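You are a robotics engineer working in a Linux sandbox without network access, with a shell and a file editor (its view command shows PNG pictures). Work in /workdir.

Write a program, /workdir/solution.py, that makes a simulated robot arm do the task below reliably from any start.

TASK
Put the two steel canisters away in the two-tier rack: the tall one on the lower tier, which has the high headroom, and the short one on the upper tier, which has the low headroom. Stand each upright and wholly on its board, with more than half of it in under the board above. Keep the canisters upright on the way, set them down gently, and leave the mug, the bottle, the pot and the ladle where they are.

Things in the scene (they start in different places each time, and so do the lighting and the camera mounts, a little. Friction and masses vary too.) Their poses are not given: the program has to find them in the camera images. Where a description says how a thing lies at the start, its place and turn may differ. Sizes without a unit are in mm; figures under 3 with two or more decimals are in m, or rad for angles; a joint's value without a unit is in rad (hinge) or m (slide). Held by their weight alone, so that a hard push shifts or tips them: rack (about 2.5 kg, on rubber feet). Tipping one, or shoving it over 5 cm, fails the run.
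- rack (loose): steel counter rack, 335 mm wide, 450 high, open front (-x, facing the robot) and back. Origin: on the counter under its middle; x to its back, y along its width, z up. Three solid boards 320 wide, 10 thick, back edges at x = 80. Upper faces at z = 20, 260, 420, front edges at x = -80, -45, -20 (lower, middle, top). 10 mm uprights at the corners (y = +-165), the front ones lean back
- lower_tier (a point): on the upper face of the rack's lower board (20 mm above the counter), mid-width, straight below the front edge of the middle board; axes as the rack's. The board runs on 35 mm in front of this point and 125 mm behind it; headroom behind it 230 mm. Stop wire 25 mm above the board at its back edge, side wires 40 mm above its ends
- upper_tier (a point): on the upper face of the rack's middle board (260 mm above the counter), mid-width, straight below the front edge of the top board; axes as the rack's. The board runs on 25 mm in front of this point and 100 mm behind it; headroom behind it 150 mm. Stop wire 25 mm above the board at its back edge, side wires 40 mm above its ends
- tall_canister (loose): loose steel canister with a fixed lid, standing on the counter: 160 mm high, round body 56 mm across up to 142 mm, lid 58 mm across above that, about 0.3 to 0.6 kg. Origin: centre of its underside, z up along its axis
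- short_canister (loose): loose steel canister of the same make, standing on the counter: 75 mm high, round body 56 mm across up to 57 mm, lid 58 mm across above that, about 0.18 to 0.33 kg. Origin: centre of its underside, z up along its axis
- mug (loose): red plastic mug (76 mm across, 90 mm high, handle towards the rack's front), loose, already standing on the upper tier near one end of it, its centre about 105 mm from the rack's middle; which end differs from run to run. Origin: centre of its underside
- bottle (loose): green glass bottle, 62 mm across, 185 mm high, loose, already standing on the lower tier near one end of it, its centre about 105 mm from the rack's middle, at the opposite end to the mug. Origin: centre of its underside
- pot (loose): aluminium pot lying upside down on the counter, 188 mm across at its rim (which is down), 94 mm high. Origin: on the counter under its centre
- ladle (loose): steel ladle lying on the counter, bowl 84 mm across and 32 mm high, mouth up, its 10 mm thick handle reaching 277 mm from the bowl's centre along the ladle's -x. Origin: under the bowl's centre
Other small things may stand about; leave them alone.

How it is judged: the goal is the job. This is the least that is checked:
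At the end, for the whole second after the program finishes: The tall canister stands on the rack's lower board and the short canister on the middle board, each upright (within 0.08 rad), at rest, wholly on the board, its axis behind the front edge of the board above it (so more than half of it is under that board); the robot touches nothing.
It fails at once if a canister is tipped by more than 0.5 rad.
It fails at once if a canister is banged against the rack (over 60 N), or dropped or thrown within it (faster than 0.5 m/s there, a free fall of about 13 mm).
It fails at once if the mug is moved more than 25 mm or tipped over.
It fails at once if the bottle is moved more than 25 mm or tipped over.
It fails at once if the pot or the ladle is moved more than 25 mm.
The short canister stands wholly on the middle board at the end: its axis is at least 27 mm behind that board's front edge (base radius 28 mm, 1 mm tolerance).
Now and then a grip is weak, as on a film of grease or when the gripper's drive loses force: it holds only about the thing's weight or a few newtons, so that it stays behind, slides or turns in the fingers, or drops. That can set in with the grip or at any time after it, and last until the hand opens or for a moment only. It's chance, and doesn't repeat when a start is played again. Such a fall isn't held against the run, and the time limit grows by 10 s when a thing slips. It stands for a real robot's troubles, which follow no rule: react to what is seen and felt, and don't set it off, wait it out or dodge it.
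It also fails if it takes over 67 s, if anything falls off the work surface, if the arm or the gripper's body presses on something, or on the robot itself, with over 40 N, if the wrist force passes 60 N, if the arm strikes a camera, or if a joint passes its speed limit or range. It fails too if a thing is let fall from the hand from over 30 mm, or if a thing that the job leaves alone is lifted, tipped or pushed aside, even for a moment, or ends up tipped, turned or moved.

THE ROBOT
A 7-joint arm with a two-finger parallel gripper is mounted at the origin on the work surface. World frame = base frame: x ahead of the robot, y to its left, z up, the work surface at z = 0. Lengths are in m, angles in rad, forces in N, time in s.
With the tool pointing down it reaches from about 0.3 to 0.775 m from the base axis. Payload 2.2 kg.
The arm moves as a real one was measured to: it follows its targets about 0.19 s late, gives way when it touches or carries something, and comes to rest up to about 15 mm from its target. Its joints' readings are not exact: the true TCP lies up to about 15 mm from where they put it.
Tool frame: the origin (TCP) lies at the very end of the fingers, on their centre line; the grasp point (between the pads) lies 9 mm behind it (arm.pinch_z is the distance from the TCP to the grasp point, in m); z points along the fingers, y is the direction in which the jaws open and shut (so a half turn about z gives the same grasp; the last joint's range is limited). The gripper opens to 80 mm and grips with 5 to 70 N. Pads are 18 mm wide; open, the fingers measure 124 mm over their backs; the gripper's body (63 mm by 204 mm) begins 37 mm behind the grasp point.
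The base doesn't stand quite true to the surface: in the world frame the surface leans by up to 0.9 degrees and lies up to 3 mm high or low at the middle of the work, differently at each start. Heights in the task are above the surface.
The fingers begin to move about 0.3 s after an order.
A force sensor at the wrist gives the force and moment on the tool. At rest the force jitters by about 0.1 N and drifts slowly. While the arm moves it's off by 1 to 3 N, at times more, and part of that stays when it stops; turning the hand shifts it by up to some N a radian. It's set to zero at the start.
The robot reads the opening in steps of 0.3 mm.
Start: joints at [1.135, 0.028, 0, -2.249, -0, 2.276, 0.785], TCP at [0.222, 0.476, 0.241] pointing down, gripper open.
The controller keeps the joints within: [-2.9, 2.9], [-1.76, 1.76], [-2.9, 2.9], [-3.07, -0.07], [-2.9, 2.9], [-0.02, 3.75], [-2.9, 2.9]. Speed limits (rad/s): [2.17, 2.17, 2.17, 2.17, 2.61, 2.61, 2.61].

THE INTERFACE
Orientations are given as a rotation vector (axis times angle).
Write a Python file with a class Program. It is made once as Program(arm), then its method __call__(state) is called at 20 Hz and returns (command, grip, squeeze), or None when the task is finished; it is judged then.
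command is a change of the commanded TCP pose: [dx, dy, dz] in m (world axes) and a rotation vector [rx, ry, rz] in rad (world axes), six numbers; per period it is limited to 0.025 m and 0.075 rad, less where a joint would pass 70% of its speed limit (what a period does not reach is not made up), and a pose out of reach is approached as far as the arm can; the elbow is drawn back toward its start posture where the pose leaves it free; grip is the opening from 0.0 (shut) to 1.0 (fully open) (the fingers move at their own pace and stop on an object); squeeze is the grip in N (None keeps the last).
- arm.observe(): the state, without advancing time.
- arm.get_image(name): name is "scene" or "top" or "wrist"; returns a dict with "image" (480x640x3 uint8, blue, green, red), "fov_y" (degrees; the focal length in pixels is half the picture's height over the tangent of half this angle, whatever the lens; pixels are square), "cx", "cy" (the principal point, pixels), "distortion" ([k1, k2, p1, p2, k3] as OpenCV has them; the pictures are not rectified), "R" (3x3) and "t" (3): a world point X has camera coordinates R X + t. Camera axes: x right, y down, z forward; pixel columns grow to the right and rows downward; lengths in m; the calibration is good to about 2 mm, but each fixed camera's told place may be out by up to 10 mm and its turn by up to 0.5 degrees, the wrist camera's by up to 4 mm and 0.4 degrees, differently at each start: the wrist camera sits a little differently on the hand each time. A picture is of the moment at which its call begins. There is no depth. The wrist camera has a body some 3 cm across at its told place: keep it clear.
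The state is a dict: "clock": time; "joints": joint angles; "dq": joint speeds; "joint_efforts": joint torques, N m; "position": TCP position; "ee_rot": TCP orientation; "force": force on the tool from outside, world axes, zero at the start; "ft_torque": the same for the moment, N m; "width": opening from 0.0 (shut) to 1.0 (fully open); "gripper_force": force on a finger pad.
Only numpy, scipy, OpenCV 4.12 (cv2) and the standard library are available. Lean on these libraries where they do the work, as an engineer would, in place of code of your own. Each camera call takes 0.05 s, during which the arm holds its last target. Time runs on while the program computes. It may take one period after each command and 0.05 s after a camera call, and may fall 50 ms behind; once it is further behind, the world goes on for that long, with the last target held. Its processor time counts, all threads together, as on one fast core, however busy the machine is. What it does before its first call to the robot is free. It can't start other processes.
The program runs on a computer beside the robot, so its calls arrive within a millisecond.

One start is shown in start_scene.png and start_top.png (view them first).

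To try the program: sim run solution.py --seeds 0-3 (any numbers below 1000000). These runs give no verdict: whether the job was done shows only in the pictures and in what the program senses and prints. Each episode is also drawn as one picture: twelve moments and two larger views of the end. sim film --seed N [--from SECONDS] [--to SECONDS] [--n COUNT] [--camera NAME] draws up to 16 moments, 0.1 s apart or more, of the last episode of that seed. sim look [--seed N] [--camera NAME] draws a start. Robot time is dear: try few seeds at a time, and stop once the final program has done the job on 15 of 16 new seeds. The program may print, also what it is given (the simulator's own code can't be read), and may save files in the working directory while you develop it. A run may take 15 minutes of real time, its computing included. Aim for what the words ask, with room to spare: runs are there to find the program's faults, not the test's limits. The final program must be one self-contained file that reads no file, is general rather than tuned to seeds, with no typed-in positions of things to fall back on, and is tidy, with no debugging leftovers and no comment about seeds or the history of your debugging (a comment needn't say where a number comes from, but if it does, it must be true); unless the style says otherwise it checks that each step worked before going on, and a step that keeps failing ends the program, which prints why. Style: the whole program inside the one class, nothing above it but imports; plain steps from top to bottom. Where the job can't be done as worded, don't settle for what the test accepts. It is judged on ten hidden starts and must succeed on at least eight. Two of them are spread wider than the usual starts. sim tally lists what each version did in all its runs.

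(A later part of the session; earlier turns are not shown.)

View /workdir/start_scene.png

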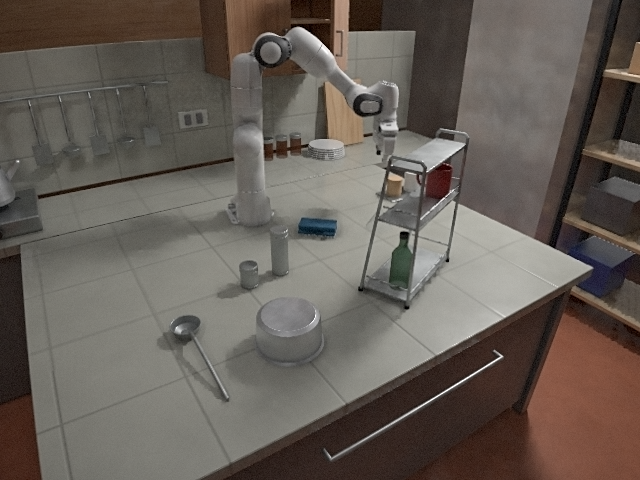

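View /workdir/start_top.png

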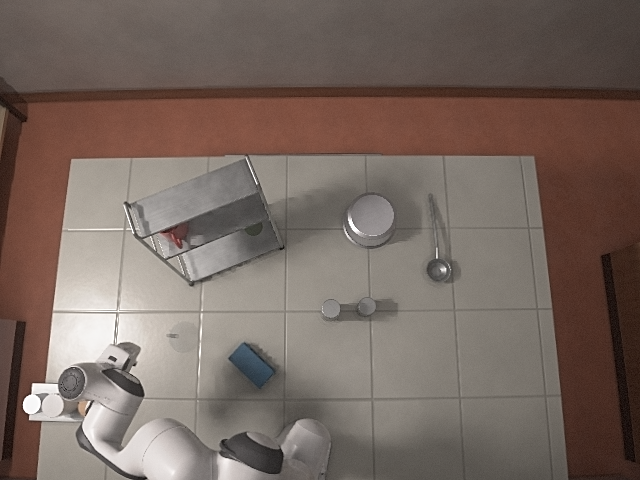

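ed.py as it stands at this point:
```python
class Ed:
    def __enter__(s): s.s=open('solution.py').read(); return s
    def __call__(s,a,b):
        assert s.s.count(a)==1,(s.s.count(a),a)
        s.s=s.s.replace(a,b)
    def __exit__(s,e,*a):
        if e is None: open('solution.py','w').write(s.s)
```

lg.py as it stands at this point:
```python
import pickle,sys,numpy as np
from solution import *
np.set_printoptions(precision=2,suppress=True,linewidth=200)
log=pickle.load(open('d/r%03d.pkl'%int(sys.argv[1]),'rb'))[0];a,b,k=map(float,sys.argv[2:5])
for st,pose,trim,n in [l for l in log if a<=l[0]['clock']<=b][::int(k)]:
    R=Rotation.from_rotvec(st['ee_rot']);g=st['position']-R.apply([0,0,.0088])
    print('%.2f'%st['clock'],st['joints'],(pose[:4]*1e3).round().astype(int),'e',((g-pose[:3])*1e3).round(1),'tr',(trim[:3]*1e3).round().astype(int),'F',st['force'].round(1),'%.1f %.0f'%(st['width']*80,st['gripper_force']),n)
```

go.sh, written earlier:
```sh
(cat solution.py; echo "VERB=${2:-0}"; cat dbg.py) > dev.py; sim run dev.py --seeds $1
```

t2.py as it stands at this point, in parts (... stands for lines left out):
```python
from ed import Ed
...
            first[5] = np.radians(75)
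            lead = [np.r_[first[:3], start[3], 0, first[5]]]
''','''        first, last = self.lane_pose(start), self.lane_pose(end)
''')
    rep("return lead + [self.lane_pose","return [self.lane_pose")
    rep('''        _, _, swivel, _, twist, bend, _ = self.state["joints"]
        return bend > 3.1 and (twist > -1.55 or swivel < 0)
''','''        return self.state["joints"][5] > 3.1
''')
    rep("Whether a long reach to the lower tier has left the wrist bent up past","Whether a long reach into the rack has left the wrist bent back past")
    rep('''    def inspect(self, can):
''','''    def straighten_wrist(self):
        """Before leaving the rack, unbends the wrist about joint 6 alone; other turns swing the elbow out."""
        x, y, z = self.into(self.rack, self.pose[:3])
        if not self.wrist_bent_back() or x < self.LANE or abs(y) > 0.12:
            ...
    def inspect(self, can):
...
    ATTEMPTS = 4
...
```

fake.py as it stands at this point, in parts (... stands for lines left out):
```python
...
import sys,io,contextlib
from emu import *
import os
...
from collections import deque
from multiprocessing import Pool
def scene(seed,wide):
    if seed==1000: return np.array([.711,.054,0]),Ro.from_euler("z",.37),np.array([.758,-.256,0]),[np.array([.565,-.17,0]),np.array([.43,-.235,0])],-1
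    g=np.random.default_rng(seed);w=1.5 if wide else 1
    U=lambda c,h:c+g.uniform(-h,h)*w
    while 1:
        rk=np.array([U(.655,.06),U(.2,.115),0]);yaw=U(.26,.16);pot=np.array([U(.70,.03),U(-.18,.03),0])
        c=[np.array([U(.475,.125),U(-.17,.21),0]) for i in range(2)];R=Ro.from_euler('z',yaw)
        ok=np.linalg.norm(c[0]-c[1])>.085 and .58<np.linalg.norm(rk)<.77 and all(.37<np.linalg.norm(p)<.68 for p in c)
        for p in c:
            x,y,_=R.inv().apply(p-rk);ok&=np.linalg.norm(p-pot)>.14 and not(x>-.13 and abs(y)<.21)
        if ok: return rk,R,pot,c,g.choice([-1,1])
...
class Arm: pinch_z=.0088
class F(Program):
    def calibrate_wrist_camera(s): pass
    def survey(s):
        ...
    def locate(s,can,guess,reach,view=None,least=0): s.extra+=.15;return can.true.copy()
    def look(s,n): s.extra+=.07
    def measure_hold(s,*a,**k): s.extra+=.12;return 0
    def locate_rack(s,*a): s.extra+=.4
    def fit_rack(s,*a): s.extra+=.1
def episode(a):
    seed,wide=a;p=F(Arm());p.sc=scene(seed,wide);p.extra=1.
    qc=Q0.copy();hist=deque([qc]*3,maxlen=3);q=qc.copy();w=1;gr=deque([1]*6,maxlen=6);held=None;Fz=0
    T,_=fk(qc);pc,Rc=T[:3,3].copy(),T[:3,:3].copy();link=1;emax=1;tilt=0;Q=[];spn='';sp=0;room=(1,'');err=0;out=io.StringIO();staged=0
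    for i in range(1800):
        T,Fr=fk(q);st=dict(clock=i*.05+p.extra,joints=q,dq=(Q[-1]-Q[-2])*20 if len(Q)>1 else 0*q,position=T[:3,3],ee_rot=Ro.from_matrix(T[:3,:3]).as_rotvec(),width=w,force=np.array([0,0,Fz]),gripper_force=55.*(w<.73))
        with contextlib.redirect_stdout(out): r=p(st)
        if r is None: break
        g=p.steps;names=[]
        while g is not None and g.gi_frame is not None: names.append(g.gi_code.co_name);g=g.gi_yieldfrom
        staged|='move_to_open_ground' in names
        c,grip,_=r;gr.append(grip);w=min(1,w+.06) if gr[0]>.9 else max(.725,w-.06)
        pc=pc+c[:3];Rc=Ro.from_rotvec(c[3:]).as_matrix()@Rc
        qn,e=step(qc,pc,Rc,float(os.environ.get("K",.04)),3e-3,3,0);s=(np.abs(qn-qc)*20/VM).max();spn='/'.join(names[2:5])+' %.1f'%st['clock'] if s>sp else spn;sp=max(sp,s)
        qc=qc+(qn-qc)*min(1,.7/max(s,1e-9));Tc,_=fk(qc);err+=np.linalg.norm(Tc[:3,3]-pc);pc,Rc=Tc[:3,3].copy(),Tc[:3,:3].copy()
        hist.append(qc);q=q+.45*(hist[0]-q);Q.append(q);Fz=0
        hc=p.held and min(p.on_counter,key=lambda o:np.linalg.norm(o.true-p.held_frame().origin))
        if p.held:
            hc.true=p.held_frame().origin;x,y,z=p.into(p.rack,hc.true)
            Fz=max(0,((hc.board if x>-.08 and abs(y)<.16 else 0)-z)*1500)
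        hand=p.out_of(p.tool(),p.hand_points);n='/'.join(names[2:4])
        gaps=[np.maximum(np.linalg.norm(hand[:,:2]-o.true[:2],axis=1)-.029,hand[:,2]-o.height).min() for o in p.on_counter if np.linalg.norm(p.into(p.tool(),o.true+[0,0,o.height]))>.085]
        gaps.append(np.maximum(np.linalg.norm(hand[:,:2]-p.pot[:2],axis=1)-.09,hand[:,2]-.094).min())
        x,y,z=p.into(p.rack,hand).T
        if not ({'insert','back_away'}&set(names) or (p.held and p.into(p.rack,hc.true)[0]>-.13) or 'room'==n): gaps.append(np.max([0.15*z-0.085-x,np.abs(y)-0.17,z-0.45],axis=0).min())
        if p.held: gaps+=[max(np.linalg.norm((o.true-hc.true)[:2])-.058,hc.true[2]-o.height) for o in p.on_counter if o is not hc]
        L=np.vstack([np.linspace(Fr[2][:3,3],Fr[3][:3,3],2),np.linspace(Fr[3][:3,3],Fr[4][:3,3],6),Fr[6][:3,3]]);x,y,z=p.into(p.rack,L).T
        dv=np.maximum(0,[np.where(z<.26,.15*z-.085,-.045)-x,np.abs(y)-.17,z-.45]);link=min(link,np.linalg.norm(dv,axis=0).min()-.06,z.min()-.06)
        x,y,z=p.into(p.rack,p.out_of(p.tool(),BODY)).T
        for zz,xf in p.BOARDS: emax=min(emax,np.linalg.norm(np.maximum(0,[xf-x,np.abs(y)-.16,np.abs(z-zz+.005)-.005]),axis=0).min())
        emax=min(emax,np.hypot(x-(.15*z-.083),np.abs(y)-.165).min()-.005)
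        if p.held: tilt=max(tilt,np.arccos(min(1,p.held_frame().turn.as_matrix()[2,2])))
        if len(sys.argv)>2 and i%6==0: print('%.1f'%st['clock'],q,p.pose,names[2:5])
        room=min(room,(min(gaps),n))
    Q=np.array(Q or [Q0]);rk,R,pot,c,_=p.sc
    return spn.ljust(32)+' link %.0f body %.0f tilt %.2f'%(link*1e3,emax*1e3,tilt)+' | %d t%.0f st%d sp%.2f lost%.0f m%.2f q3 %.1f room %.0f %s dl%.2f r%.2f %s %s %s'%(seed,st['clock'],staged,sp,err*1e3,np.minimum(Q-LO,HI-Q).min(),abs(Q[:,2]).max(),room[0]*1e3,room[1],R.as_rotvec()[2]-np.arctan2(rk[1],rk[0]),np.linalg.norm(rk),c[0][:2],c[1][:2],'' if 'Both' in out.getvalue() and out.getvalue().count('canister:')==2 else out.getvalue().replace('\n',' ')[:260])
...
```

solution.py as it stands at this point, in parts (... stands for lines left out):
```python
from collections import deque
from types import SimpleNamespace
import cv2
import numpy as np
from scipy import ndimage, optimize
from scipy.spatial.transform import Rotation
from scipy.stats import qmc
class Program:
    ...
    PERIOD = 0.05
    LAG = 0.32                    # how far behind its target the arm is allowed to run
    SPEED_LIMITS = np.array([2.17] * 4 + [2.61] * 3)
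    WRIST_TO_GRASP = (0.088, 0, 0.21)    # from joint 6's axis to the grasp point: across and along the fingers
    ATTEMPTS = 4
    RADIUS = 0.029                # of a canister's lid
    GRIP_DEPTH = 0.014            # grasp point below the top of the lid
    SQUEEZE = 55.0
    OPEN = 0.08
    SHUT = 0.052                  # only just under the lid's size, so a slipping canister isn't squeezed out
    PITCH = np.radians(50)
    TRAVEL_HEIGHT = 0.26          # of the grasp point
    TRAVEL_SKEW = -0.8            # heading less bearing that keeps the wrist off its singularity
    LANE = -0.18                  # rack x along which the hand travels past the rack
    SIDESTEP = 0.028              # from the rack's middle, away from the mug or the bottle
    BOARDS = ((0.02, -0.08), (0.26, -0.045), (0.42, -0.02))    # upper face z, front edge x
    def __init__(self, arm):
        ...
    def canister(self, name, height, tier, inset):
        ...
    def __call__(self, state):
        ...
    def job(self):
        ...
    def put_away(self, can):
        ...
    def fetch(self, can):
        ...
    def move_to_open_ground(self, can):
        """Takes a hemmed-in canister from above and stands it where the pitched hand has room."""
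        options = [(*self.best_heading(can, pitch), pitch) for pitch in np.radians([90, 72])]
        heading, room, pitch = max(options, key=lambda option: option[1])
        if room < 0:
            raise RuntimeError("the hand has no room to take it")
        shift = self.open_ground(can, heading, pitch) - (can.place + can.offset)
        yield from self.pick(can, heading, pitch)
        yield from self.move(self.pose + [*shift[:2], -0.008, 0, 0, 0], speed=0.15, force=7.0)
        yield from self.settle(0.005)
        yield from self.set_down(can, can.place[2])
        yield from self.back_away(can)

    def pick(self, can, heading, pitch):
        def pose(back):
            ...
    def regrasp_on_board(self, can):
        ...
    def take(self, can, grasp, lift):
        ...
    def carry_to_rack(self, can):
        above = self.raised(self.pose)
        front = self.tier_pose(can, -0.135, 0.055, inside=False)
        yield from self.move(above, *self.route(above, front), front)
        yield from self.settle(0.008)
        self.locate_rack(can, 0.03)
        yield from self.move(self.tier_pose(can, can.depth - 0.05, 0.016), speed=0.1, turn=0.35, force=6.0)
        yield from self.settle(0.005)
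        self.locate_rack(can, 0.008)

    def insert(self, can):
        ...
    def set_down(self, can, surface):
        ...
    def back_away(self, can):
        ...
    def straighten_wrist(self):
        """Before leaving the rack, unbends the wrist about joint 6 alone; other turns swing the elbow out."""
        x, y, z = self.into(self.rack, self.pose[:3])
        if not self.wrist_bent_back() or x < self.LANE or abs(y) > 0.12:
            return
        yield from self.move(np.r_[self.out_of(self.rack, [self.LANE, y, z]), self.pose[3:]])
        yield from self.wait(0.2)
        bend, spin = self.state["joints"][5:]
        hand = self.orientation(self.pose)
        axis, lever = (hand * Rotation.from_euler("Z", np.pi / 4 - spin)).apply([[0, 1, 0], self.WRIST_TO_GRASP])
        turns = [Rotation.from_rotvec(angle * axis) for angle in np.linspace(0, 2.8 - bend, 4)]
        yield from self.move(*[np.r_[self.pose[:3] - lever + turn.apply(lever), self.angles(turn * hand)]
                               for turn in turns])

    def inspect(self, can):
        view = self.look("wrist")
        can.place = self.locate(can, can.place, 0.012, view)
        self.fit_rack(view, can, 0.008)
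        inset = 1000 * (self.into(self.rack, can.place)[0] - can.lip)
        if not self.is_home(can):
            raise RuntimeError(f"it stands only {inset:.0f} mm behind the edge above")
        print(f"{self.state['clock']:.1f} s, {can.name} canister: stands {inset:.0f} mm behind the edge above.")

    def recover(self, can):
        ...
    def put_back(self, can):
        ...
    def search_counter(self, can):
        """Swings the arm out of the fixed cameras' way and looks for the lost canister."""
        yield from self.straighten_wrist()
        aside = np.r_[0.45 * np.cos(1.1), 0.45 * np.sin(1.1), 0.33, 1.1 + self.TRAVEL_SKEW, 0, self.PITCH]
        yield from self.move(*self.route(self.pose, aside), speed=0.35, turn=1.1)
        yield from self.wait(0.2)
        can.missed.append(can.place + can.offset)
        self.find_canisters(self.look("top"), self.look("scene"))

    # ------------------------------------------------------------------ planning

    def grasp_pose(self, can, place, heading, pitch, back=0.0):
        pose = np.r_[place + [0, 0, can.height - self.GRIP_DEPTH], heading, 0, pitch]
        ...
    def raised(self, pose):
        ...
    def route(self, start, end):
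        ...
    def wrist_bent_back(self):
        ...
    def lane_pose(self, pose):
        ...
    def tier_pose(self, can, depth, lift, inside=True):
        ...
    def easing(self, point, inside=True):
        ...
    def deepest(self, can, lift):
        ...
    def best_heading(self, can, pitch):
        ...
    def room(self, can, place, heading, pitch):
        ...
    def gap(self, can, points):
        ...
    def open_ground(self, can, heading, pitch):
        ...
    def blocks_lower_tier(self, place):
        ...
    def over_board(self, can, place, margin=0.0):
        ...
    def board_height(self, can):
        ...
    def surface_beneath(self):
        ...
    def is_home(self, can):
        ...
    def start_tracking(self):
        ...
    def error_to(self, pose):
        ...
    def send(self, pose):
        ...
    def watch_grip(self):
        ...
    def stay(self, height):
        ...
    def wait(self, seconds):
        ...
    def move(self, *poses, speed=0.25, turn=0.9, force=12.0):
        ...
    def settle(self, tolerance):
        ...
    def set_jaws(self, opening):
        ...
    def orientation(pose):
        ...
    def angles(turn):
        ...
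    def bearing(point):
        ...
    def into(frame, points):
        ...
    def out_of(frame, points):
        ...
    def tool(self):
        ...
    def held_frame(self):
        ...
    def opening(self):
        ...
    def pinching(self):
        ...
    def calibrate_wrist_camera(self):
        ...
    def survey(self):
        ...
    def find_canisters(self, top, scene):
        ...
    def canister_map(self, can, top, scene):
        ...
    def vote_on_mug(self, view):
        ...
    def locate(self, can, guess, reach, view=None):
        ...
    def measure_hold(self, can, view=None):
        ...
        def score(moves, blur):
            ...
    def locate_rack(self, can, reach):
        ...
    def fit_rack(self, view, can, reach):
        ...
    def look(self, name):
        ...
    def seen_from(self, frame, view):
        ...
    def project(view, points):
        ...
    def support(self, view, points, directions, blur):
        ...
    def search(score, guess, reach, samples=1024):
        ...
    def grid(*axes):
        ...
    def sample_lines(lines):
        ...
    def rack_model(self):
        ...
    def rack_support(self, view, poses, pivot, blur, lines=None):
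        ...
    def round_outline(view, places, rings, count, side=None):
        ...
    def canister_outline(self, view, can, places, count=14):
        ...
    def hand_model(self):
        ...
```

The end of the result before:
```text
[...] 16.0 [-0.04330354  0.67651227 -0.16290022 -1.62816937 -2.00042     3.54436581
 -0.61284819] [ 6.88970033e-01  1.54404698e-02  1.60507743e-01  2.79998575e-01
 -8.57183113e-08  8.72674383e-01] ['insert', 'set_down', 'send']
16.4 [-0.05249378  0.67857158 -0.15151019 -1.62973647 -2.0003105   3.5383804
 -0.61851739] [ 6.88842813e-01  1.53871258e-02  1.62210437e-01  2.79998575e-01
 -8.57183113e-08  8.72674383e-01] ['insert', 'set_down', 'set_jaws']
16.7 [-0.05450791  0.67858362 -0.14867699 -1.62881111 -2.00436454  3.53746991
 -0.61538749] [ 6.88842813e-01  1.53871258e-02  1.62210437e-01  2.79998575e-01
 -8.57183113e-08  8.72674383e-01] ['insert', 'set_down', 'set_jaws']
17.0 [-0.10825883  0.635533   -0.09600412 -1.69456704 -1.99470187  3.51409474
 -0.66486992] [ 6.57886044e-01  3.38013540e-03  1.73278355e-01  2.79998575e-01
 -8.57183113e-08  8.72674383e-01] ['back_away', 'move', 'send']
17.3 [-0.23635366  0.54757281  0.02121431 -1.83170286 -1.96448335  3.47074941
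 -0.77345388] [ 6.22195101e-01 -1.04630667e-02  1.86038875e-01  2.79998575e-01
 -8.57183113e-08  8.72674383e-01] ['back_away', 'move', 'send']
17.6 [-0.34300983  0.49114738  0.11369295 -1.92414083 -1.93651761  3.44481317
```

```bash
cd /workdir && sed -i "s/^BODY=/np.set_printoptions(precision=2,suppress=True,linewidth=200)\nBODY=/" fake.py; export OMP_NUM_THREADS=1; for s in 3 92; do K=.015 python3 fake.py "[$s]" v | awk '$1>14.5 && $1<26' | cut -c1-150; echo; done
```

```text
14.6 [-0.32  0.33  0.41 -2.09 -2.86  3.21  0.28] [ 0.57  0.1   0.17  0.27 -0.    0.87] ['insert', 'move', 'send']
14.9 [-0.24  0.37  0.34 -2.03 -2.84  3.23  0.26] [ 0.58  0.1   0.17  0.27 -0.    0.87] ['insert', 'move', 'send']
15.2 [-0.21  0.38  0.31 -2.   -2.83  3.24  0.26] [ 0.58  0.1   0.17  0.27 -0.    0.87] ['insert', 'settle', 'send']
15.7 [-0.19  0.39  0.3  -1.99 -2.83  3.24  0.26] [ 0.58  0.1   0.17  0.27 -0.    0.87] ['insert', 'set_down', 'send']
16.0 [-0.2   0.4   0.3  -1.99 -2.83  3.23  0.26] [ 0.58  0.1   0.16  0.27 -0.    0.87] ['insert', 'set_down', 'send']
16.3 [-0.2   0.41  0.31 -1.99 -2.83  3.22  0.26] [ 0.58  0.1   0.16  0.27 -0.    0.87] ['insert', 'set_down', 'send']
16.7 [-0.2   0.41  0.31 -1.99 -2.84  3.23  0.26] [ 0.58  0.1   0.16  0.27 -0.    0.87] ['insert', 'set_down', 'set_jaws']
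17.0 [-0.2   0.41  0.31 -1.99 -2.84  3.22  0.27] [ 0.58  0.1   0.16  0.27 -0.    0.87] ['back_away', 'move', 'send']
17.3 [-0.3   0.35  0.4  -2.07 -2.87  3.21  0.29] [ 0.54  0.08  0.18  0.27 -0.    0.87] ['back_away', 'move', 'send']
17.6 [-0.47  0.27  0.56 -2.17 -2.88  3.2   0.31] [ 0.51  0.08  0.19  0.27 -0.    0.87] ['back_away', 'move', 'send']
17.9 [-0.58  0.25  0.66 -2.22 -2.88  3.19  0.31] [ 0.51  0.08  0.19  0.27 -0.    0.87] ['back_away', 'wait', 'send']
18.5 [-0.74  0.22  0.81 -2.27 -2.88  3.18  0.32] [ 0.49  0.07  0.19  0.27 -0.    0.87] ['fetch', 'straighten_wrist', 'move']
18.8 [-1.07  0.19  1.12 -2.36 -2.88  3.15  0.36] [ 0.45  0.05  0.19  0.27 -0.    0.87] ['fetch', 'straighten_wrist', 'move']
19.1 [-1.34  0.19  1.37 -2.43 -2.88  3.13  0.37] [ 0.45  0.05  0.19  0.27 -0.    0.87] ['fetch', 'straighten_wrist', 'wait']
19.4 [-1.47  0.21  1.49 -2.46 -2.88  3.11  0.34] [ 0.45  0.05  0.19  0.26 -0.01  0.84] ['fetch', 'straighten_wrist', 'move']
19.7 [-1.54  0.23  1.55 -2.48 -2.88  3.02  0.3 ] [ 0.49  0.04  0.2   0.21 -0.06  0.68] ['fetch', 'straighten_wrist', 'move']
20.0 [-1.55  0.25  1.56 -2.48 -2.88  2.88  0.28] [ 0.51  0.04  0.21  0.17 -0.09  0.58] ['fetch', 'straighten_wrist', 'move']
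20.3 [-1.59  0.26  1.59 -2.49 -2.88  2.82  0.25] [ 0.51  0.04  0.22  0.11 -0.08  0.58] ['fetch', 'pick', 'move']
20.6 [-1.75  0.22  1.77 -2.53 -2.68  2.74  0.18] [ 0.49  0.03  0.23 -0.15 -0.06  0.58] ['fetch', 'pick', 'move']
20.9 [-1.93  0.29  2.   -2.63 -2.26  2.53 -0.06] [ 0.48  0.03  0.24 -0.38 -0.04  0.58] ['fetch', 'pick', 'move']
21.2 [-1.94  0.4   2.09 -2.69 -2.    2.3  -0.16] [ 0.46  0.02  0.25 -0.65 -0.01  0.59] ['fetch', 'pick', 'move']
21.5 [-1.93  0.53  2.15 -2.73 -1.75  2.06 -0.19] [ 0.42 -0.    0.26 -0.86 -0.    0.71] ['fetch', 'pick', 'move']
21.8 [-1.98  0.72  2.19 -2.81 -1.61  1.91 -0.23] [ 0.37 -0.03  0.23 -0.96  0.    0.85] ['fetch', 'pick', 'move']
22.1 [-1.93  0.72  2.03 -2.86 -1.65  1.92 -0.12] [ 0.36 -0.03  0.15 -0.98  0.    0.87] ['fetch', 'pick', 'move']
22.4 [-1.79  0.64  1.8  -2.87 -1.77  1.99  0.02] [ 0.36 -0.03  0.12 -0.98  0.    0.87] ['fetch', 'pick', 'move']
22.7 [-1.73  0.64  1.72 -2.87 -1.81  1.99  0.05] [ 0.36 -0.03  0.12 -0.98  0.    0.87] ['fetch', 'pick', 'settle']
23.2 [-1.69  0.65  1.67 -2.86 -1.83  1.98  0.07] [ 0.37 -0.04  0.11 -0.98  0.    0.87] ['fetch', 'pick', 'move']
23.5 [-1.6   0.65  1.51 -2.82 -1.92  2.    0.1 ] [ 0.38 -0.05  0.08 -0.98 -0.    0.87] ['fetch', 'pick', 'move']
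23.8 [-1.56  0.65  1.45 -2.81 -1.95  2.    0.11] [ 0.38 -0.06  0.08 -0.98 -0.    0.87] ['fetch', 'pick', 'settle']
24.1 [-1.53  0.65  1.41 -2.79 -1.97  2.01  0.12] [ 0.38 -0.06  0.08 -0.98 -0.    0.87] ['fetch', 'pick', 'take']
24.5 [-1.49  0.66  1.34 -2.77 -2.01  2.02  0.13] [ 0.39 -0.07  0.07 -0.98 -0.    0.87] ['fetch', 'pick', 'take']
24.8 [-1.45  0.66  1.28 -2.75 -2.04  2.03  0.14] [ 0.39 -0.07  0.06 -0.98  0.    0.87] ['fetch', 'pick', 'take']
25.1 [-1.43  0.66  1.25 -2.74 -2.05  2.04  0.14] [ 0.39 -0.07  0.06 -0.98  0.    0.87] ['fetch', 'pick', 'take']
25.4 [-1.41  0.64  1.23 -2.74 -2.05  2.05  0.15] [ 0.39 -0.07  0.06 -0.98  0.    0.87] ['fetch', 'pick', 'take']
25.7 [-1.4   0.62  1.22 -2.73 -2.05  2.07  0.16] [ 0.39 -0.07  0.06 -0.98  0.    0.87] ['fetch', 'pick', 'take']

14.6 [-0.08  0.28  0.17 -2.13 -2.85  3.19  0.41] [ 0.56  0.09  0.17  0.16 -0.    0.87] ['insert', 'move', 'send']
14.9 [-0.04  0.32  0.13 -2.07 -2.84  3.21  0.39] [ 0.57  0.09  0.17  0.16 -0.    0.87] ['insert', 'settle', 'wait']
15.2 [-0.02  0.33  0.11 -2.05 -2.83  3.21  0.39] [ 0.57  0.09  0.17  0.16 -0.    0.87] ['insert', 'settle', 'send']
15.7 [-0.02  0.34  0.11 -2.04 -2.83  3.22  0.39] [ 0.57  0.09  0.17  0.16 -0.    0.87] ['insert', 'set_down', 'send']
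16.0 [-0.02  0.35  0.12 -2.04 -2.83  3.21  0.39] [ 0.57  0.09  0.16  0.16 -0.    0.87] ['insert', 'set_down', 'send']
16.3 [-0.03  0.36  0.12 -2.04 -2.84  3.2   0.4 ] [ 0.57  0.09  0.16  0.16 -0.    0.87] ['insert', 'set_down', 'set_jaws']
16.7 [-0.03  0.35  0.12 -2.04 -2.84  3.2   0.4 ] [ 0.57  0.09  0.16  0.16 -0.    0.87] ['insert', 'set_down', 'set_jaws']
17.0 [-0.03  0.35  0.12 -2.04 -2.84  3.2   0.4 ] [ 0.56  0.09  0.17  0.16 -0.    0.87] ['back_away', 'move', 'send']
17.3 [-0.08  0.27  0.18 -2.14 -2.87  3.18  0.43] [ 0.52  0.08  0.18  0.16 -0.    0.87] ['back_away', 'move', 'send']
17.6 [-0.16  0.18  0.26 -2.24 -2.88  3.17  0.47] [ 0.5   0.07  0.19  0.16 -0.    0.87] ['back_away', 'wait', 'send']
17.9 [-0.21  0.15  0.31 -2.27 -2.88  3.17  0.48] [ 0.5   0.07  0.19  0.16 -0.    0.87] ['fetch', 'straighten_wrist', 'move']
18.5 [-0.29  0.1   0.4  -2.34 -2.88  3.16  0.54] [ 0.46  0.07  0.19  0.16 -0.    0.87] ['fetch', 'straighten_wrist', 'move']
18.8 [-0.35  0.01  0.49 -2.44 -2.88  3.13  0.73] [ 0.43  0.06  0.19  0.16 -0.    0.87] ['fetch', 'straighten_wrist', 'move']
19.1 [-0.31 -0.04  0.47 -2.5  -2.88  3.11  0.85] [0.43 0.06 0.19 0.16 0.   0.87] ['fetch', 'straighten_wrist', 'move']
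19.4 [-0.25 -0.06  0.43 -2.53 -2.88  3.08  0.91] [0.43 0.06 0.19 0.17 0.   0.84] ['fetch', 'straighten_wrist', 'move']
19.7 [-0.21 -0.07  0.39 -2.54 -2.88  3.04  0.95] [0.44 0.07 0.19 0.17 0.   0.8 ] ['fetch', 'straighten_wrist', 'move']
20.0 [-0.16 -0.08  0.35 -2.55 -2.88  2.97  1.01] [0.47 0.07 0.21 0.17 0.01 0.68] ['fetch', 'straighten_wrist', 'move']
20.3 [-0.11 -0.08  0.31 -2.55 -2.88  2.85  1.1 ] [0.49 0.08 0.22 0.18 0.01 0.57] ['fetch', 'straighten_wrist', 'move']
20.6 [-0.09 -0.08  0.29 -2.56 -2.88  2.78  1.13] [0.49 0.08 0.22 0.14 0.01 0.56] ['fetch', 'pick', 'move']
20.9 [-0.1  -0.12  0.29 -2.6  -2.68  2.74  0.98] [ 0.47  0.07  0.23 -0.09  0.01  0.56] ['fetch', 'pick', 'move']
21.2 [-0.12 -0.2   0.34 -2.67 -2.19  2.67  0.66] [ 0.45  0.07  0.24 -0.31  0.    0.56] ['fetch', 'pick', 'move']
21.5 [-0.11 -0.26  0.36 -2.71 -1.87  2.6   0.46] [ 0.44  0.07  0.25 -0.49  0.    0.56] ['fetch', 'pick', 'move']
21.8 [-0.08 -0.3   0.38 -2.73 -1.53  2.47  0.28] [ 0.43  0.02  0.26 -0.73  0.    0.59] ['fetch', 'pick', 'move']
22.1 [-0.11 -0.29  0.3  -2.71 -1.37  2.41  0.15] [ 0.45 -0.06  0.26 -0.92  0.    0.66] ['fetch', 'pick', 'move']
22.4 [-0.18 -0.25  0.19 -2.66 -1.31  2.4   0.04] [ 0.46 -0.14  0.26 -1.1   0.    0.72] ['fetch', 'pick', 'move']
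22.7 [-0.26 -0.18  0.09 -2.58 -1.25  2.39 -0.07] [ 0.45 -0.23  0.26 -1.28  0.    0.79] ['fetch', 'pick', 'move']
23.0 [-0.33 -0.11 -0.   -2.49 -1.17  2.38 -0.17] [ 0.43 -0.3   0.25 -1.45  0.    0.85] ['fetch', 'pick', 'move']
23.3 [-0.39  0.02 -0.06 -2.42 -1.17  2.42 -0.18] [ 0.43 -0.32  0.18 -1.51  0.    0.87] ['fetch', 'pick', 'move']
23.6 [-0.42  0.19 -0.09 -2.38 -1.29  2.5  -0.07] [ 0.43 -0.32  0.12 -1.51  0.    0.87] ['fetch', 'pick', 'move']
23.9 [-0.44  0.25 -0.1  -2.36 -1.33  2.54 -0.06] [ 0.43 -0.32  0.12 -1.51  0.    0.87] ['fetch', 'pick', 'settle']
24.2 [-0.45  0.28 -0.1  -2.34 -1.36  2.55 -0.06] [ 0.43 -0.32  0.12 -1.51  0.    0.87] ['fetch', 'pick', 'settle']
24.5 [-0.46  0.29 -0.1  -2.34 -1.39  2.57 -0.07] [ 0.43 -0.32  0.12 -1.51  0.    0.87] ['fetch', 'pick', 'settle']
24.8 [-0.46  0.29 -0.1  -2.35 -1.42  2.59 -0.07] [ 0.43 -0.32  0.12 -1.51  0.    0.87] ['fetch', 'pick', 'settle']
25.1 [-0.47  0.29 -0.1  -2.35 -1.45  2.6  -0.07] [ 0.43 -0.32  0.12 -1.51  0.    0.87] ['fetch', 'pick', 'settle']
25.6 [-0.48  0.31 -0.11 -2.34 -1.49  2.62 -0.06] [ 0.43 -0.34  0.1  -1.51  0.    0.87] ['fetch', 'pick', 'move']
25.9 [-0.5   0.38 -0.12 -2.29 -1.55  2.65 -0.02] [ 0.43 -0.35  0.08 -1.51  0.    0.87] ['fetch', 'pick', 'settle']
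```

```bash
cd /workdir && python3 - <<'E'
import pickle,glob,numpy as np
np.set_printoptions(precision=2,suppress=True)
for fn in sorted(glob.glob('d/r*.pkl'))[8:]:
    log=pickle.load(open(fn,'rb'))[0]
    i=[k for k,l in enumerate(log) if l[3].startswith('back_away') and l[1][2]<.22]
    if i:
        i=i[0];Q=np.array([l[0]['joints'] for l in log[i:i+140]]);print(fn,Q[0],'r %.2f'%np.linalg.norm(log[i][1][:2]),'q3 %.2f'%Q[abs(Q[:,2]).argmax(),2],'q5 %.2f %.2f'%(Q[:,4].min(),Q[:,4].max()))
E
cat > ev.sh <<'E'
export OMP_NUM_THREADS=1
for K in .015 .04; do K=$K M=$1 python3 fake.py "range(0,200)" > f_$1$K.txt; python3 - <<P
import re,numpy as np
L=open('f_$1$K.txt').read().splitlines();g=lambda p:np.array([float(re.search(p,l).group(1)) for l in L])
q3,link,lost,t=g(r'q3 (\S+)'),g(r'link (\S+)'),g(r'lost(\d+)'),g(r' t(\d+)')
print('$1 $K','q3>=1',(q3>=1).sum(),'q3>=1.4',(q3>=1.4).sum(),'link<15',(link<15).sum(),'link<0',(link<0).sum(),'lost>100',(lost>100).sum(),'mean lost %.0f t %.1f'%(lost.mean(),t.mean()),'fail',[l.split('|')[1].split()[0] for l in L if 'canister' in l])
P
done
E
mk(){ sed "s/return self.state\[\"joints\"\]\[5\] > 3.1/twist, bend = self.state[\"joints\"][4:6]; return $2/" solution.py > $1.py; bash ev.sh $1; }
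mk va "bend > 3.1 and twist > -2.3"; mk vb "bend > 3.25 and twist > -2.3"; mk vc "bend > 3.1 and twist > -1.9"; mk vd "False"; bash ev.sh v15
```

```text
d/r008.pkl [-0.26  0.56  0.4  -1.92 -1.86  3.1  -0.79] r 0.67 q3 0.47 q5 -1.93 -1.13
d/r009.pkl [-0.03  0.53  0.14 -1.95 -1.61  3.25 -1.  ] r 0.66 q3 0.18 q5 -2.18 -1.09
d/r010.pkl [ 0.3   0.48 -0.09 -1.96 -1.56  3.12 -0.71] r 0.67 q3 -0.28 q5 -1.66 0.14
d/r011.pkl [-0.45  0.51  0.4  -2.   -1.81  3.11 -0.85] r 0.64 q3 0.45 q5 -1.88 -1.09
d/r012.pkl [-0.27  0.56  0.29 -1.94 -1.57  3.2  -1.14] r 0.67 q3 0.29 q5 -1.81 -1.09
d/r013.pkl [-0.08  0.47  0.38 -2.03 -1.93  3.05 -0.61] r 0.63 q3 0.42 q5 -1.94 -1.06
d/r014.pkl [-0.03  0.5   0.2  -1.94 -1.78  3.09 -0.67] r 0.66 q3 0.21 q5 -1.81 0.08
d/r015.pkl [-0.55  0.39  0.63 -2.18 -2.18  3.01 -0.43] r 0.58 q3 0.72 q5 -2.18 -0.99
d/r016.pkl [-0.11  0.39  0.31 -2.1  -1.95  3.05 -0.5 ] r 0.61 q3 0.35 q5 -1.95 -1.04
d/r017.pkl [-0.28  0.58  0.36 -1.9  -1.7   3.15 -1.02] r 0.67 q3 0.41 q5 -1.86 -1.70
d/r018.pkl [ 0.44  0.48 -0.04 -1.97 -1.56  2.97 -0.57] r 0.67 q3 -0.29 q5 -1.78 -1.13
d/r019.pkl [-0.01  0.56 -0.05 -1.93 -1.16  3.28 -1.32] r 0.69 q3 -1.65 q5 -1.16 0.02
d/r020.pkl [ 0.55  0.49 -0.12 -1.93 -1.42  2.98 -0.66] r 0.69 q3 -0.32 q5 -1.85 -1.14
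d/r022.pkl [ 0.32  0.41  0.04 -2.03 -1.71  2.97 -0.49] r 0.65 q3 -0.23 q5 -1.77 -1.18
d/r023.pkl [ 0.24  0.45  0.05 -1.99 -1.66  3.03 -0.59] r 0.66 q3 0.22 q5 -2.21 -1.18
d/r025.pkl [ 0.08  0.32  0.3  -2.18 -2.05  2.97 -0.3 ] r 0.59 q3 0.31 q5 -2.05 -1.15
d/r026.pkl [ 0.11  0.7  -0.35 -1.62 -1.89  3.62 -0.66] r 0.69 q3 -1.37 q5 -2.88 -1.71
va .015 q3>=1 8 q3>=1.4 4 link<15 16 link<0 2 lost>100 3 mean lost 29 t 38.8 fail ['165', '169']
va .04 q3>=1 6 q3>=1.4 4 link<15 16 link<0 0 lost>100 3 mean lost 28 t 38.9 fail ['169']
vb .015 q3>=1 10 q3>=1.4 4 link<15 16 link<0 2 lost>100 2 mean lost 26 t 38.3 fail ['165', '169']
vb .04 q3>=1 5 q3>=1.4 4 link<15 16 link<0 0 lost>100 1 mean lost 24 t 38.3 fail ['169']
vc .015 q3>=1 7 q3>=1.4 4 link<15 16 link<0 2 lost>100 3 mean lost 28 t 38.4 fail ['165', '169']
vc .04 q3>=1 6 q3>=1.4 5 link<15 16 link<0 0 lost>100 4 mean lost 28 t 38.5 fail ['132', '169']
vd .015 q3>=1 9 q3>=1.4 4 link<15 16 link<0 2 lost>100 1 mean lost 24 t 38.1 fail ['165', '169']
vd .04 q3>=1 7 q3>=1.4 7 link<15 16 link<0 0 lost>100 2 mean lost 23 t 38.1 fail ['132', '169']
v15 .015 q3>=1 14 q3>=1.4 9 link<15 19 link<0 5 lost>100 10 mean lost 39 t 38.3 fail ['132', '161', '165', '169', '174', '176']
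v15 .04 q3>=1 6 q3>=1.4 4 link<15 16 link<0 0 lost>100 6 mean lost 28 t 38.3 fail ['169']
```

```bash
cd /workdir && cat > t2.py <<'E'
from ed import Ed
with Ed() as rep:
    rep('''        return self.state["joints"][5] > 3.1
''','''        twist, bend = self.state["joints"][4:6]
        return bend > 3.1 and twist > -2.3
''')
E
python3 t2.py; bash go.sh 301 0 ""; bash go.sh 12 0 ""; python3 lg.py 27 15 24 6 | cut -c1-200;  python3 lg.py 28 15 24 6 | cut -c1-200
```

```text
seed 301: ran (42.66 s, 1.26 s of it while the program computed)
  peaks (forces smoothed over 0.04 s; joint_speed as a share of its limit): {'wrist_N': 5.96, 'joint_speed': 0.66}
  printed:
    rack [0.711 0.054 0.   ] 0.37 tall [ 0.565 -0.17 ] short [ 0.43  -0.235] pot [ 0.758 -0.256] vote -0.50
    16.2 s, tall canister: stands 18 mm behind the edge above.
    24.9 s, short canister: the grip went weak.
    41.2 s, short canister: stands 15 mm behind the edge above.
    Both canisters are put away.
    WEAK (24.9, 24) (25.6, 14) 15
    log r027 q5min -1.90 q6max 3.63 q4min -2.65 q7min -2.87 |q3| 1.05 vote -4.1
1 run
seed 12: ran (35.18 s, 1.23 s of it while the program computed)
  peaks (forces smoothed over 0.04 s; joint_speed as a share of its limit): {'wrist_N': 4.41, 'joint_speed': 0.62}
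  printed:
    rack [0.593 0.155 0.   ] 0.15 tall [ 0.52  -0.205] short [ 0.41  -0.195] pot [ 0.718 -0.152] vote -1.27
    17.9 s, tall canister: stands 16 mm behind the edge above.
    33.7 s, short canister: stands 18 mm behind the edge above.
    Both canisters are put away.
    log r028 q5min -2.49 q6max 3.13 q4min -2.80 q7min -1.74 |q3| 0.77 vote -5.6
1 run
15.03 [ 0.11  0.71 -0.36 -1.61 -1.9   3.63 -0.65] [689  19 163 298] e [1.1 0.3 1.4] tr [0 0 0] F [ 1.2 -0.1  0.2] 62.6 0 insert/set_down/set_jaws/wait
15.33 [ 0.11  0.71 -0.36 -1.61 -1.9   3.63 -0.65] [677  15 168 298] e [14.1  6.9 -2.4] tr [0 0 0] F [1.4 0.4 0.6] 80.0 0 back_away/move
15.63 [ 0.09  0.67 -0.34 -1.67 -1.89  3.61 -0.7 ] [640   0 182 298] e [ 39.8  14.6 -14. ] tr [0 0 0] F [1.2 0.1 0. ] 80.0 0 back_away/move
15.93 [-0.    0.54 -0.27 -1.86 -1.8   3.58 -0.88] [620  -8 190 298] e [26.5  4.6 -7.5] tr [0 0 0] F [ 0.8 -0.1  0.2] 80.0 0 back_away/wait
16.23 [-0.03  0.46 -0.25 -1.98 -1.75  3.56 -0.97] [618  -9 190 298] e [3.4 4.  0.3] tr [0 0 0] F [1.2 0.4 0.7] 80.0 0 fetch/straighten_wrist/move
16.58 [-0.04  0.44 -0.24 -2.03 -1.7   3.55 -1.04] [586 -22 191 298] e [30.2 15.7 -1.4] tr [0 0 0] F [1.9 0.6 0.3] 80.0 0 fetch/straighten_wrist/move
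16.88 [-0.11  0.38 -0.22 -2.18 -1.54  3.55 -1.28] [554 -35 191 298] e [33.1  7.4 -4.8] tr [0 0 0] F [ 0.7 -0.4  0.4] 80.0 0 fetch/straighten_wrist/move
17.18 [-0.16  0.3  -0.18 -2.3  -1.47  3.55 -1.39] [553 -36 191 296] e [6.3 4.7 1.8] tr [0 0 0] F [0.9 0.2 0.4] 80.0 0 fetch/straighten_wrist/move
17.48 [-0.21  0.28 -0.15 -2.33 -1.43  3.55 -1.45] [553 -56 178 246] e [ 0.2 20.7 13.4] tr [0 0 0] F [1.5 0.1 0.5] 80.0 0 fetch/straighten_wrist/move
17.78 [-0.2   0.28 -0.16 -2.37 -1.26  3.44 -1.62] [550 -98 156 152] e [ 6.1 32.9 19.3] tr [0 0 0] F [ 1.1 -0.4  1.1] 80.0 0 fetch/straighten_wrist/move
18.08 [ 0.15  0.29 -0.5  -2.43 -1.04  3.36 -1.79] [ 544 -129  144   93] e [ 1.3 32.7 15. ] tr [0 0 0] F [ 1.1 -0.7  0.4] 80.0 0 fetch/straighten_wrist/move
18.38 [ 0.43  0.33 -0.77 -2.44 -0.93  3.3  -1.83] [ 538 -150  139   56] e [ 3.3 33.  13.9] tr [0 0 0] F [ 0.8 -1.1  0.9] 80.0 0 fetch/straighten_wrist/move
18.68 [ 0.58  0.43 -0.94 -2.44 -0.84  3.26 -1.86] [ 528 -181  133    5] e [ 3.6 30.2  5.1] tr [0 0 0] F [ 1.  -0.5  0.7] 80.0 0 fetch/straighten_wrist/move
18.98 [ 0.68  0.52 -1.04 -2.42 -0.76  3.22 -1.87] [ 525 -189  133  -22] e [ 4.2 15.5  0.3] tr [0 0 0] F [ 1.1 -0.6  0.7] 80.0 0 fetch/pick/move
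19.28 [ 0.71  0.55 -1.05 -2.41 -0.68  3.15 -1.89] [ 525 -189  153 -195] e [  3.4   1.7 -19. ] tr [0 0 0] F [ 0.8  0.2 -0.3] 80.0 0 fetch/pick/move
19.58 [ 0.7   0.46 -1.02 -2.38 -0.55  2.96 -1.89] [ 525 -189  185 -477] e [  4.1  -3.4 -33.4] tr [0 0 0] F [ 0.9 -0.3  0. ] 80.0 0 fetch/pick/move
19.88 [ 0.66  0.29 -0.97 -2.36 -0.42  2.77 -1.83] [ 525 -189  216 -759] e [  2.8  -0.7 -31.3] tr [0 0 0] F [ 0.2 -0.3  0.8] 80.0 0 fetch/pick/move
20.18 [ 0.62  0.17 -0.93 -2.33 -0.37  2.64 -1.63] [  522  -189   247 -1032] e [  2.7  -0.3 -30.6] tr [0 0 0] F [ 0.4  0.  -0.5] 80.0 0 fetch/pick/move
20.48 [ 0.57  0.07 -0.88 -2.32 -0.44  2.56 -1.32] [  484  -189   260 -1203] e [ 38.    1.  -17.7] tr [0 0 0] F [ 1.2 -0.7  0.9] 80.0 0 fetch/pick/move
20.78 [ 0.44 -0.08 -0.75 -2.42 -0.79  2.51 -0.9 ] [  448  -189   256 -1256] e [38.1 -0.9 -4.5] tr [0 0 0] F [ 0.2 -0.5  0.1] 80.0 0 fetch/pick/move
21.08 [ 0.29 -0.2  -0.6  -2.54 -1.04  2.49 -0.62] [  419  -189   209 -1297] e [30.4  1.9 43.1] tr [0 0 0] F [-0.4 -0.8  0.5] 80.0 0 fetch/pick/move
21.38 [ 0.16 -0.16 -0.5  -2.64 -1.3   2.52 -0.31] [  417  -189   133 -1300] e [-0.2  3.3 75.7] tr [0 0 0] F [ 0.  -0.2  0.8] 80.0 0 fetch/pick/move
21.68 [ 0.1   0.03 -0.45 -2.62 -1.47  2.6  -0.06] [  417  -189   118 -1300] e [-5.4  2.7 29.9] tr [0 0 0] F [ 0.1 -0.7 -0.7] 80.0 0 fetch/pick/settle/wait
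21.98 [ 0.06  0.13 -0.41 -2.57 -1.54  2.63  0.03] [  418  -190   117 -1300] e [1.5 0.7 6.8] tr [0 0 0] F [ 0.6 -0.4  0.2] 80.0 0 fetch/pick/move
22.38 [ 0.02  0.16 -0.38 -2.56 -1.58  2.64  0.07] [  432  -210    95 -1300] e [-9.9 16.8 23.3] tr [0 0 0] F [-0.  -0.1  0.9] 80.0 0 fetch/pick/move
22.68 [-0.04  0.25 -0.36 -2.49 -1.64  2.68  0.12] [  434  -218    86 -1300] e [-4.8  6.5 12.8] tr [0 0 0] F [ 0.8 -0.6  0.1] 80.0 0 fetch/pick/settle/wait
23.03 [-0.07  0.3  -0.32 -2.45 -1.67  2.68  0.15] [  435  -221    83 -1300] e [1.  5.4 2.5] tr [0 0 0] F [ 0.3 -0.2  0.2] 80.0 0 fetch/pick/take/move
23.33 [-0.11  0.31 -0.31 -2.44 -1.7   2.69  0.17] [  437  -235    65 -1300] e [-2.3 11.8 16.9] tr [0 0 0] F [ 0.4 -0.8  1. ] 80.0 0 fetch/pick/take/move
23.63 [-0.15  0.36 -0.28 -2.41 -1.74  2.7   0.2 ] [  438  -236    64 -1300] e [-1.8  2.8  4.1] tr [0 0 0] F [ 0.3 -1.2 -0.2] 80.0 0 fetch/pick/take/settle
23.93 [-0.18  0.38 -0.26 -2.39 -1.76  2.7   0.22] [  438  -236    64 -1300] e [ 1.4  2.3 -0.3] tr [0 0 0] F [ 0.3 -0.5 -0.1] 80.0 0 fetch/pick/take/settle
15.02 [-0.48  0.33  0.55 -2.19 -2.22  3.06 -0.34] [568 111 176 160] e [-2.   0.3 -0.3] tr [0 0 0] F [ 0.2 -0.5 -3.6] 56.3 55 insert/set_down
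15.37 [-0.51  0.34  0.58 -2.19 -2.2   3.05 -0.37] [568 111 171 160] e [0.3 0.2 5.2] tr [0 0 0] F [ 0.2 -0.3 -3.5] 56.3 55 insert/set_down
15.67 [-0.54  0.36  0.61 -2.19 -2.2   3.03 -0.38] [568 111 166 160] e [1.  0.5 5.6] tr [0 0 0] F [-0.2  0.  -3.1] 56.3 55 insert/set_down
15.97 [-0.57  0.38  0.64 -2.19 -2.2   3.01 -0.39] [568 111 160 160] e [ 2.6 -0.   8.6] tr [0 0 0] F [-0.  -0.4 -0.8] 56.3 55 insert/set_down
16.32 [-0.59  0.39  0.66 -2.19 -2.2   3.   -0.41] [571 110 168 160] e [ 1.1 -0.1  1. ] tr [0 0 0] F [ 0.1  0.2 -2. ] 56.3 55 insert/set_down/set_jaws/wait
16.62 [-0.6   0.39  0.67 -2.19 -2.19  3.   -0.43] [571 110 168 160] e [1.9 0.4 2.8] tr [0 0 0] F [0.2 0.  0.2] 76.7 0 insert/set_down/set_jaws/wait
16.92 [-0.62  0.39  0.7  -2.2  -2.19  3.   -0.43] [542 106 177 127] e [28.2  5.  -5.7] tr [0 0 0] F [1.  0.  0.8] 80.0 0 back_away/move
17.22 [-0.68  0.34  0.75 -2.27 -2.18  3.   -0.38] [519 102 185   6] e [ 29.1   6.1 -14.4] tr [0 0 0] F [ 0.2  0.  -0.2] 80.0 0 back_away/move
17.52 [-0.68  0.21  0.77 -2.37 -2.11  2.98 -0.3 ] [ 497   99  191 -104] e [25.1  5.3 -8.9] tr [0 0 0] F [ 0.  -0.3  0.6] 80.0 0 back_away/move
17.82 [-0.62  0.08  0.73 -2.46 -2.02  2.95 -0.25] [ 496   99  192 -109] e [ 3.6  1.9 -0.5] tr [0 0 0] F [-0.6 -0.3  0.1] 80.0 0 back_away/wait
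18.23 [-0.55  0.05  0.65 -2.48 -1.98  2.95 -0.23] [ 484   97  202 -185] e [11.8 -1.4 -8.9] tr [0 0 0] F [ 0.4 -0.2  0.2] 80.0 0 fetch/pick/move
18.53 [-0.48 -0.03  0.6  -2.54 -1.75  2.93 -0.31] [ 448   90  235 -423] e [ 37.2   8.7 -33.7] tr [0 0 0] F [ 0.1 -0.2 -0.1] 80.0 0 fetch/pick/move
18.83 [-0.37 -0.23  0.56 -2.67 -1.34  2.84 -0.49] [ 431   75  251 -571] e [ 25.2  18.1 -19.2] tr [0 0 0] F [0.3 1.2 0.8] 80.0 0 fetch/pick/move
19.13 [-0.27 -0.38  0.48 -2.77 -1.09  2.75 -0.59] [ 425   23  260 -772] e [ 7.5 42.4 -7.5] tr [0 0 0] F [-0.4  0.4  0.5] 80.0 0 fetch/pick/move
19.43 [-0.27 -0.42  0.39 -2.79 -1.01  2.68 -0.6 ] [ 419  -57  260 -986] e [ 5.4 69.1  0.1] tr [0 0 0] F [0.  0.2 0.7] 80.0 0 fetch/pick/move
19.73 [-0.36 -0.42  0.31 -2.79 -1.    2.63 -0.6 ] [  402  -126   249 -1178] e [12.8 64.2 10.9] tr [0 0 0] F [ 0.4 -0.5  0.3] 80.0 0 fetch/pick/move
20.03 [-0.46 -0.39  0.29 -2.8  -1.06  2.61 -0.5 ] [  395  -149   178 -1244] e [ 4.4 33.5 68. ] tr [0 0 0] F [-0.1  0.8  2.2] 80.0 0 fetch/pick/move
20.33 [-0.55 -0.19  0.31 -2.77 -1.37  2.61 -0.16] [  395  -149   122 -1244] e [-8.8 11.6 57.7] tr [0 0 0] F [-0.7 -0.6  0.2] 80.0 0 fetch/pick/move
20.63 [-0.56  0.01  0.29 -2.69 -1.54  2.6   0.03] [  395  -149   118 -1244] e [ 2.7  5.2 15.7] tr [0 0 0] F [ 0.4 -0.5 -0.4] 80.0 0 fetch/pick/settle
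21.03 [-0.54  0.07  0.26 -2.67 -1.62  2.57  0.11] [  396  -160   113 -1244] e [ 1.1 11.4  4.6] tr [0 0 0] F [-0.2  0.2  0.3] 80.0 0 fetch/pick/move
21.33 [-0.53  0.08  0.21 -2.65 -1.69  2.57  0.14] [  402  -185    90 -1244] e [-5.2 20.3 25.2] tr [0 0 0] F [-0.8 -0.4  1.6] 80.0 0 fetch/pick/move
21.63 [-0.52  0.17  0.17 -2.6  -1.76  2.57  0.18] [  403  -187    87 -1244] e [-3.3  5.3  7.5] tr [0 0 0] F [-0.7 -0.9  0.3] 80.0 0 fetch/pick/settle
21.98 [-0.51  0.21  0.15 -2.58 -1.79  2.57  0.21] [  405  -192    81 -1244] e [0.  5.9 5.8] tr [0 0 0] F [-0.2  0.3  0.4] 80.0 0 fetch/pick/take/move
22.28 [-0.5   0.23  0.12 -2.56 -1.84  2.58  0.24] [  408  -205    64 -1244] e [-3.5 10.4 17. ] tr [0 0 0] F [-0.8  0.1  0.2] 80.0 0 fetch/pick/take/move
22.58 [-0.5   0.28  0.1  -2.53 -1.87  2.59  0.26] [  408  -205    64 -1244] e [-1.2  2.9  3.2] tr [0 0 0] F [-0.3 -0.5 -0.3] 80.0 0 fetch/pick/take/settle
22.88 [-0.49  0.3   0.09 -2.52 -1.89  2.59  0.27] [  408  -205    64 -1244] e [ 0.9  1.  -0.3] tr [0 0 0] F [-0.2 -0.   0.5] 80.0 0 fetch/pick/take/set_jaws/wait
23.18 [-0.49  0.3   0.08 -2.52 -1.89  2.59  0.27] [  408  -205    64 -1244] e [ 0.4  0.2 -0.4] tr [0 0 0] F [-0.4 -0.2  0.3] 77.9 0 fetch/pick/take/set_jaws/wait
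23.48 [-0.48  0.3   0.08 -2.52 -1.89  2.59  0.28] [  408  -205    64 -1244] e [ 0.4  0.2 -0.5] tr [0 0 0] F [-0.3  0.   0.7] 56.3 55 fetch/pick/take/set_jaws/wait
23.83 [-0.47  0.3   0.07 -2.52 -1.89  2.6   0.28] [  408  -205    85 -1244] e [  0.4   0.2 -21.7] tr [0 0 0] F [-0.4 -0.2 -2.9] 56.3 55 fetch/pick/take/move
```

```bash
cd /workdir && cat > t2.py <<'E'
s=open('solution.py').read()
a=s.index("        yield from self.move(np.r_[self.out_of(self.rack, [self.LANE, y, z])");b=s.index("    def inspect")
def mk(n,back,up,closed,thr='3.1'):
    t="        yield from self.move(np.r_[self.out_of(self.rack, [%s, y, z + %s]), self.pose[3:]])\n"%(back,up)
    if closed: t+='''        yield from self.wait(0.2)
        for _ in range(round((self.state["joints"][5] - 2.8) / 0.03)):
            hand = self.orientation(self.pose)
            link = hand * Rotation.from_euler("Z", np.pi / 4 - self.state["joints"][6])
            axis, lever = link.apply([[0, 1, 0], self.WRIST_TO_GRASP])
            turn = Rotation.from_rotvec(-0.03 * axis)
            yield from self.send(np.r_[self.pose[:3] - lever + turn.apply(lever), self.angles(turn * hand)])

'''
    else: t+=s[a:b].split('\n',1)[1].replace('self.wait(0.2)','self.settle(0.005)')
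    open(n+'.py','w').write((s[:a]+t+s[b:]).replace('bend > 3.1','bend > '+thr))
mk('w1',-.18,0,0);mk('w2',-.15,.04,0);mk('w3',-.18,0,1);mk('w4',-.15,.04,1);mk('w5',-.15,.04,1,'3.25');mk('w6',-.15,.04,1,'9')
E
python3 t2.py
python3 - <<'E'
s=open('fake.py').read()
s=s.replace("        if ok: return","        if seed>1000: ok&=yaw-np.arctan2(rk[1],rk[0])>.08 and np.linalg.norm(rk)>.66 and yaw-np.arctan2(rk[1],rk[0])<.35\n        if ok: return")
s=s.replace("        Q.append","        Q.append").replace("Q.append(q);Fz=0","Q.append(q);Fz=0;dev=max(dev,np.linalg.norm(Tc[:3,3]-Rc[:,2]*.0088-p.pose[:3]))").replace("staged=0\n","staged=0;dev=0\n").replace("' link %.0f body %.0f tilt %.2f'%(link*1e3,emax*1e3,tilt)","' link %.0f body %.0f tilt %.2f dev %.0f'%(link*1e3,emax*1e3,tilt,dev*1e3)")
open('fake.py','w').write(s)
e=open('ev.sh').read().replace('range(0,200)','range(1000,1060)').replace("'mean lost","'dev>25',(g(r'dev (\\d+)')>25).sum(),'room<5',(g(r'room (\\S+)')<5).sum(),'mean lost")
open('ev2.sh','w').write(e)
E
for m in solution w1 w2 w3 w4 w5 w6; do bash ev2.sh $m; done
```

```text
solution .015 q3>=1 5 q3>=1.4 3 link<15 0 link<0 0 lost>100 7 dev>25 58 room<5 8 mean lost 58 t 39.6 fail ['1049']
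solution .04 q3>=1 4 q3>=1.4 3 link<15 0 link<0 0 lost>100 0 dev>25 57 room<5 7 mean lost 47 t 39.5 fail []
w1 .015 q3>=1 3 q3>=1.4 2 link<15 0 link<0 0 lost>100 5 dev>25 58 room<5 8 mean lost 58 t 39.9 fail ['1035', '1049']
w1 .04 q3>=1 3 q3>=1.4 2 link<15 0 link<0 0 lost>100 1 dev>25 58 room<5 7 mean lost 47 t 39.7 fail []
w2 .015 q3>=1 3 q3>=1.4 2 link<15 0 link<0 0 lost>100 2 dev>25 58 room<5 8 mean lost 50 t 39.8 fail ['1049']
w2 .04 q3>=1 2 q3>=1.4 2 link<15 0 link<0 0 lost>100 0 dev>25 57 room<5 7 mean lost 44 t 39.6 fail []
w3 .015 q3>=1 3 q3>=1.4 3 link<15 0 link<0 0 lost>100 6 dev>25 58 room<5 8 mean lost 57 t 39.5 fail ['1049']
w3 .04 q3>=1 3 q3>=1.4 3 link<15 0 link<0 0 lost>100 0 dev>25 58 room<5 7 mean lost 47 t 39.3 fail []
w4 .015 q3>=1 3 q3>=1.4 2 link<15 0 link<0 0 lost>100 2 dev>25 58 room<5 8 mean lost 49 t 39.5 fail ['1049']
w4 .04 q3>=1 2 q3>=1.4 2 link<15 0 link<0 0 lost>100 0 dev>25 57 room<5 7 mean lost 43 t 39.2 fail []
w5 .015 q3>=1 3 q3>=1.4 2 link<15 0 link<0 0 lost>100 3 dev>25 59 room<5 8 mean lost 49 t 39.4 fail ['1016', '1049']
w5 .04 q3>=1 2 q3>=1.4 2 link<15 0 link<0 0 lost>100 0 dev>25 59 room<5 7 mean lost 40 t 38.9 fail []
w6 .015 q3>=1 3 q3>=1.4 2 link<15 0 link<0 0 lost>100 2 dev>25 59 room<5 8 mean lost 45 t 38.8 fail ['1049']
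w6 .04 q3>=1 3 q3>=1.4 2 link<15 0 link<0 0 lost>100 0 dev>25 59 room<5 7 mean lost 37 t 38.5 fail []
```

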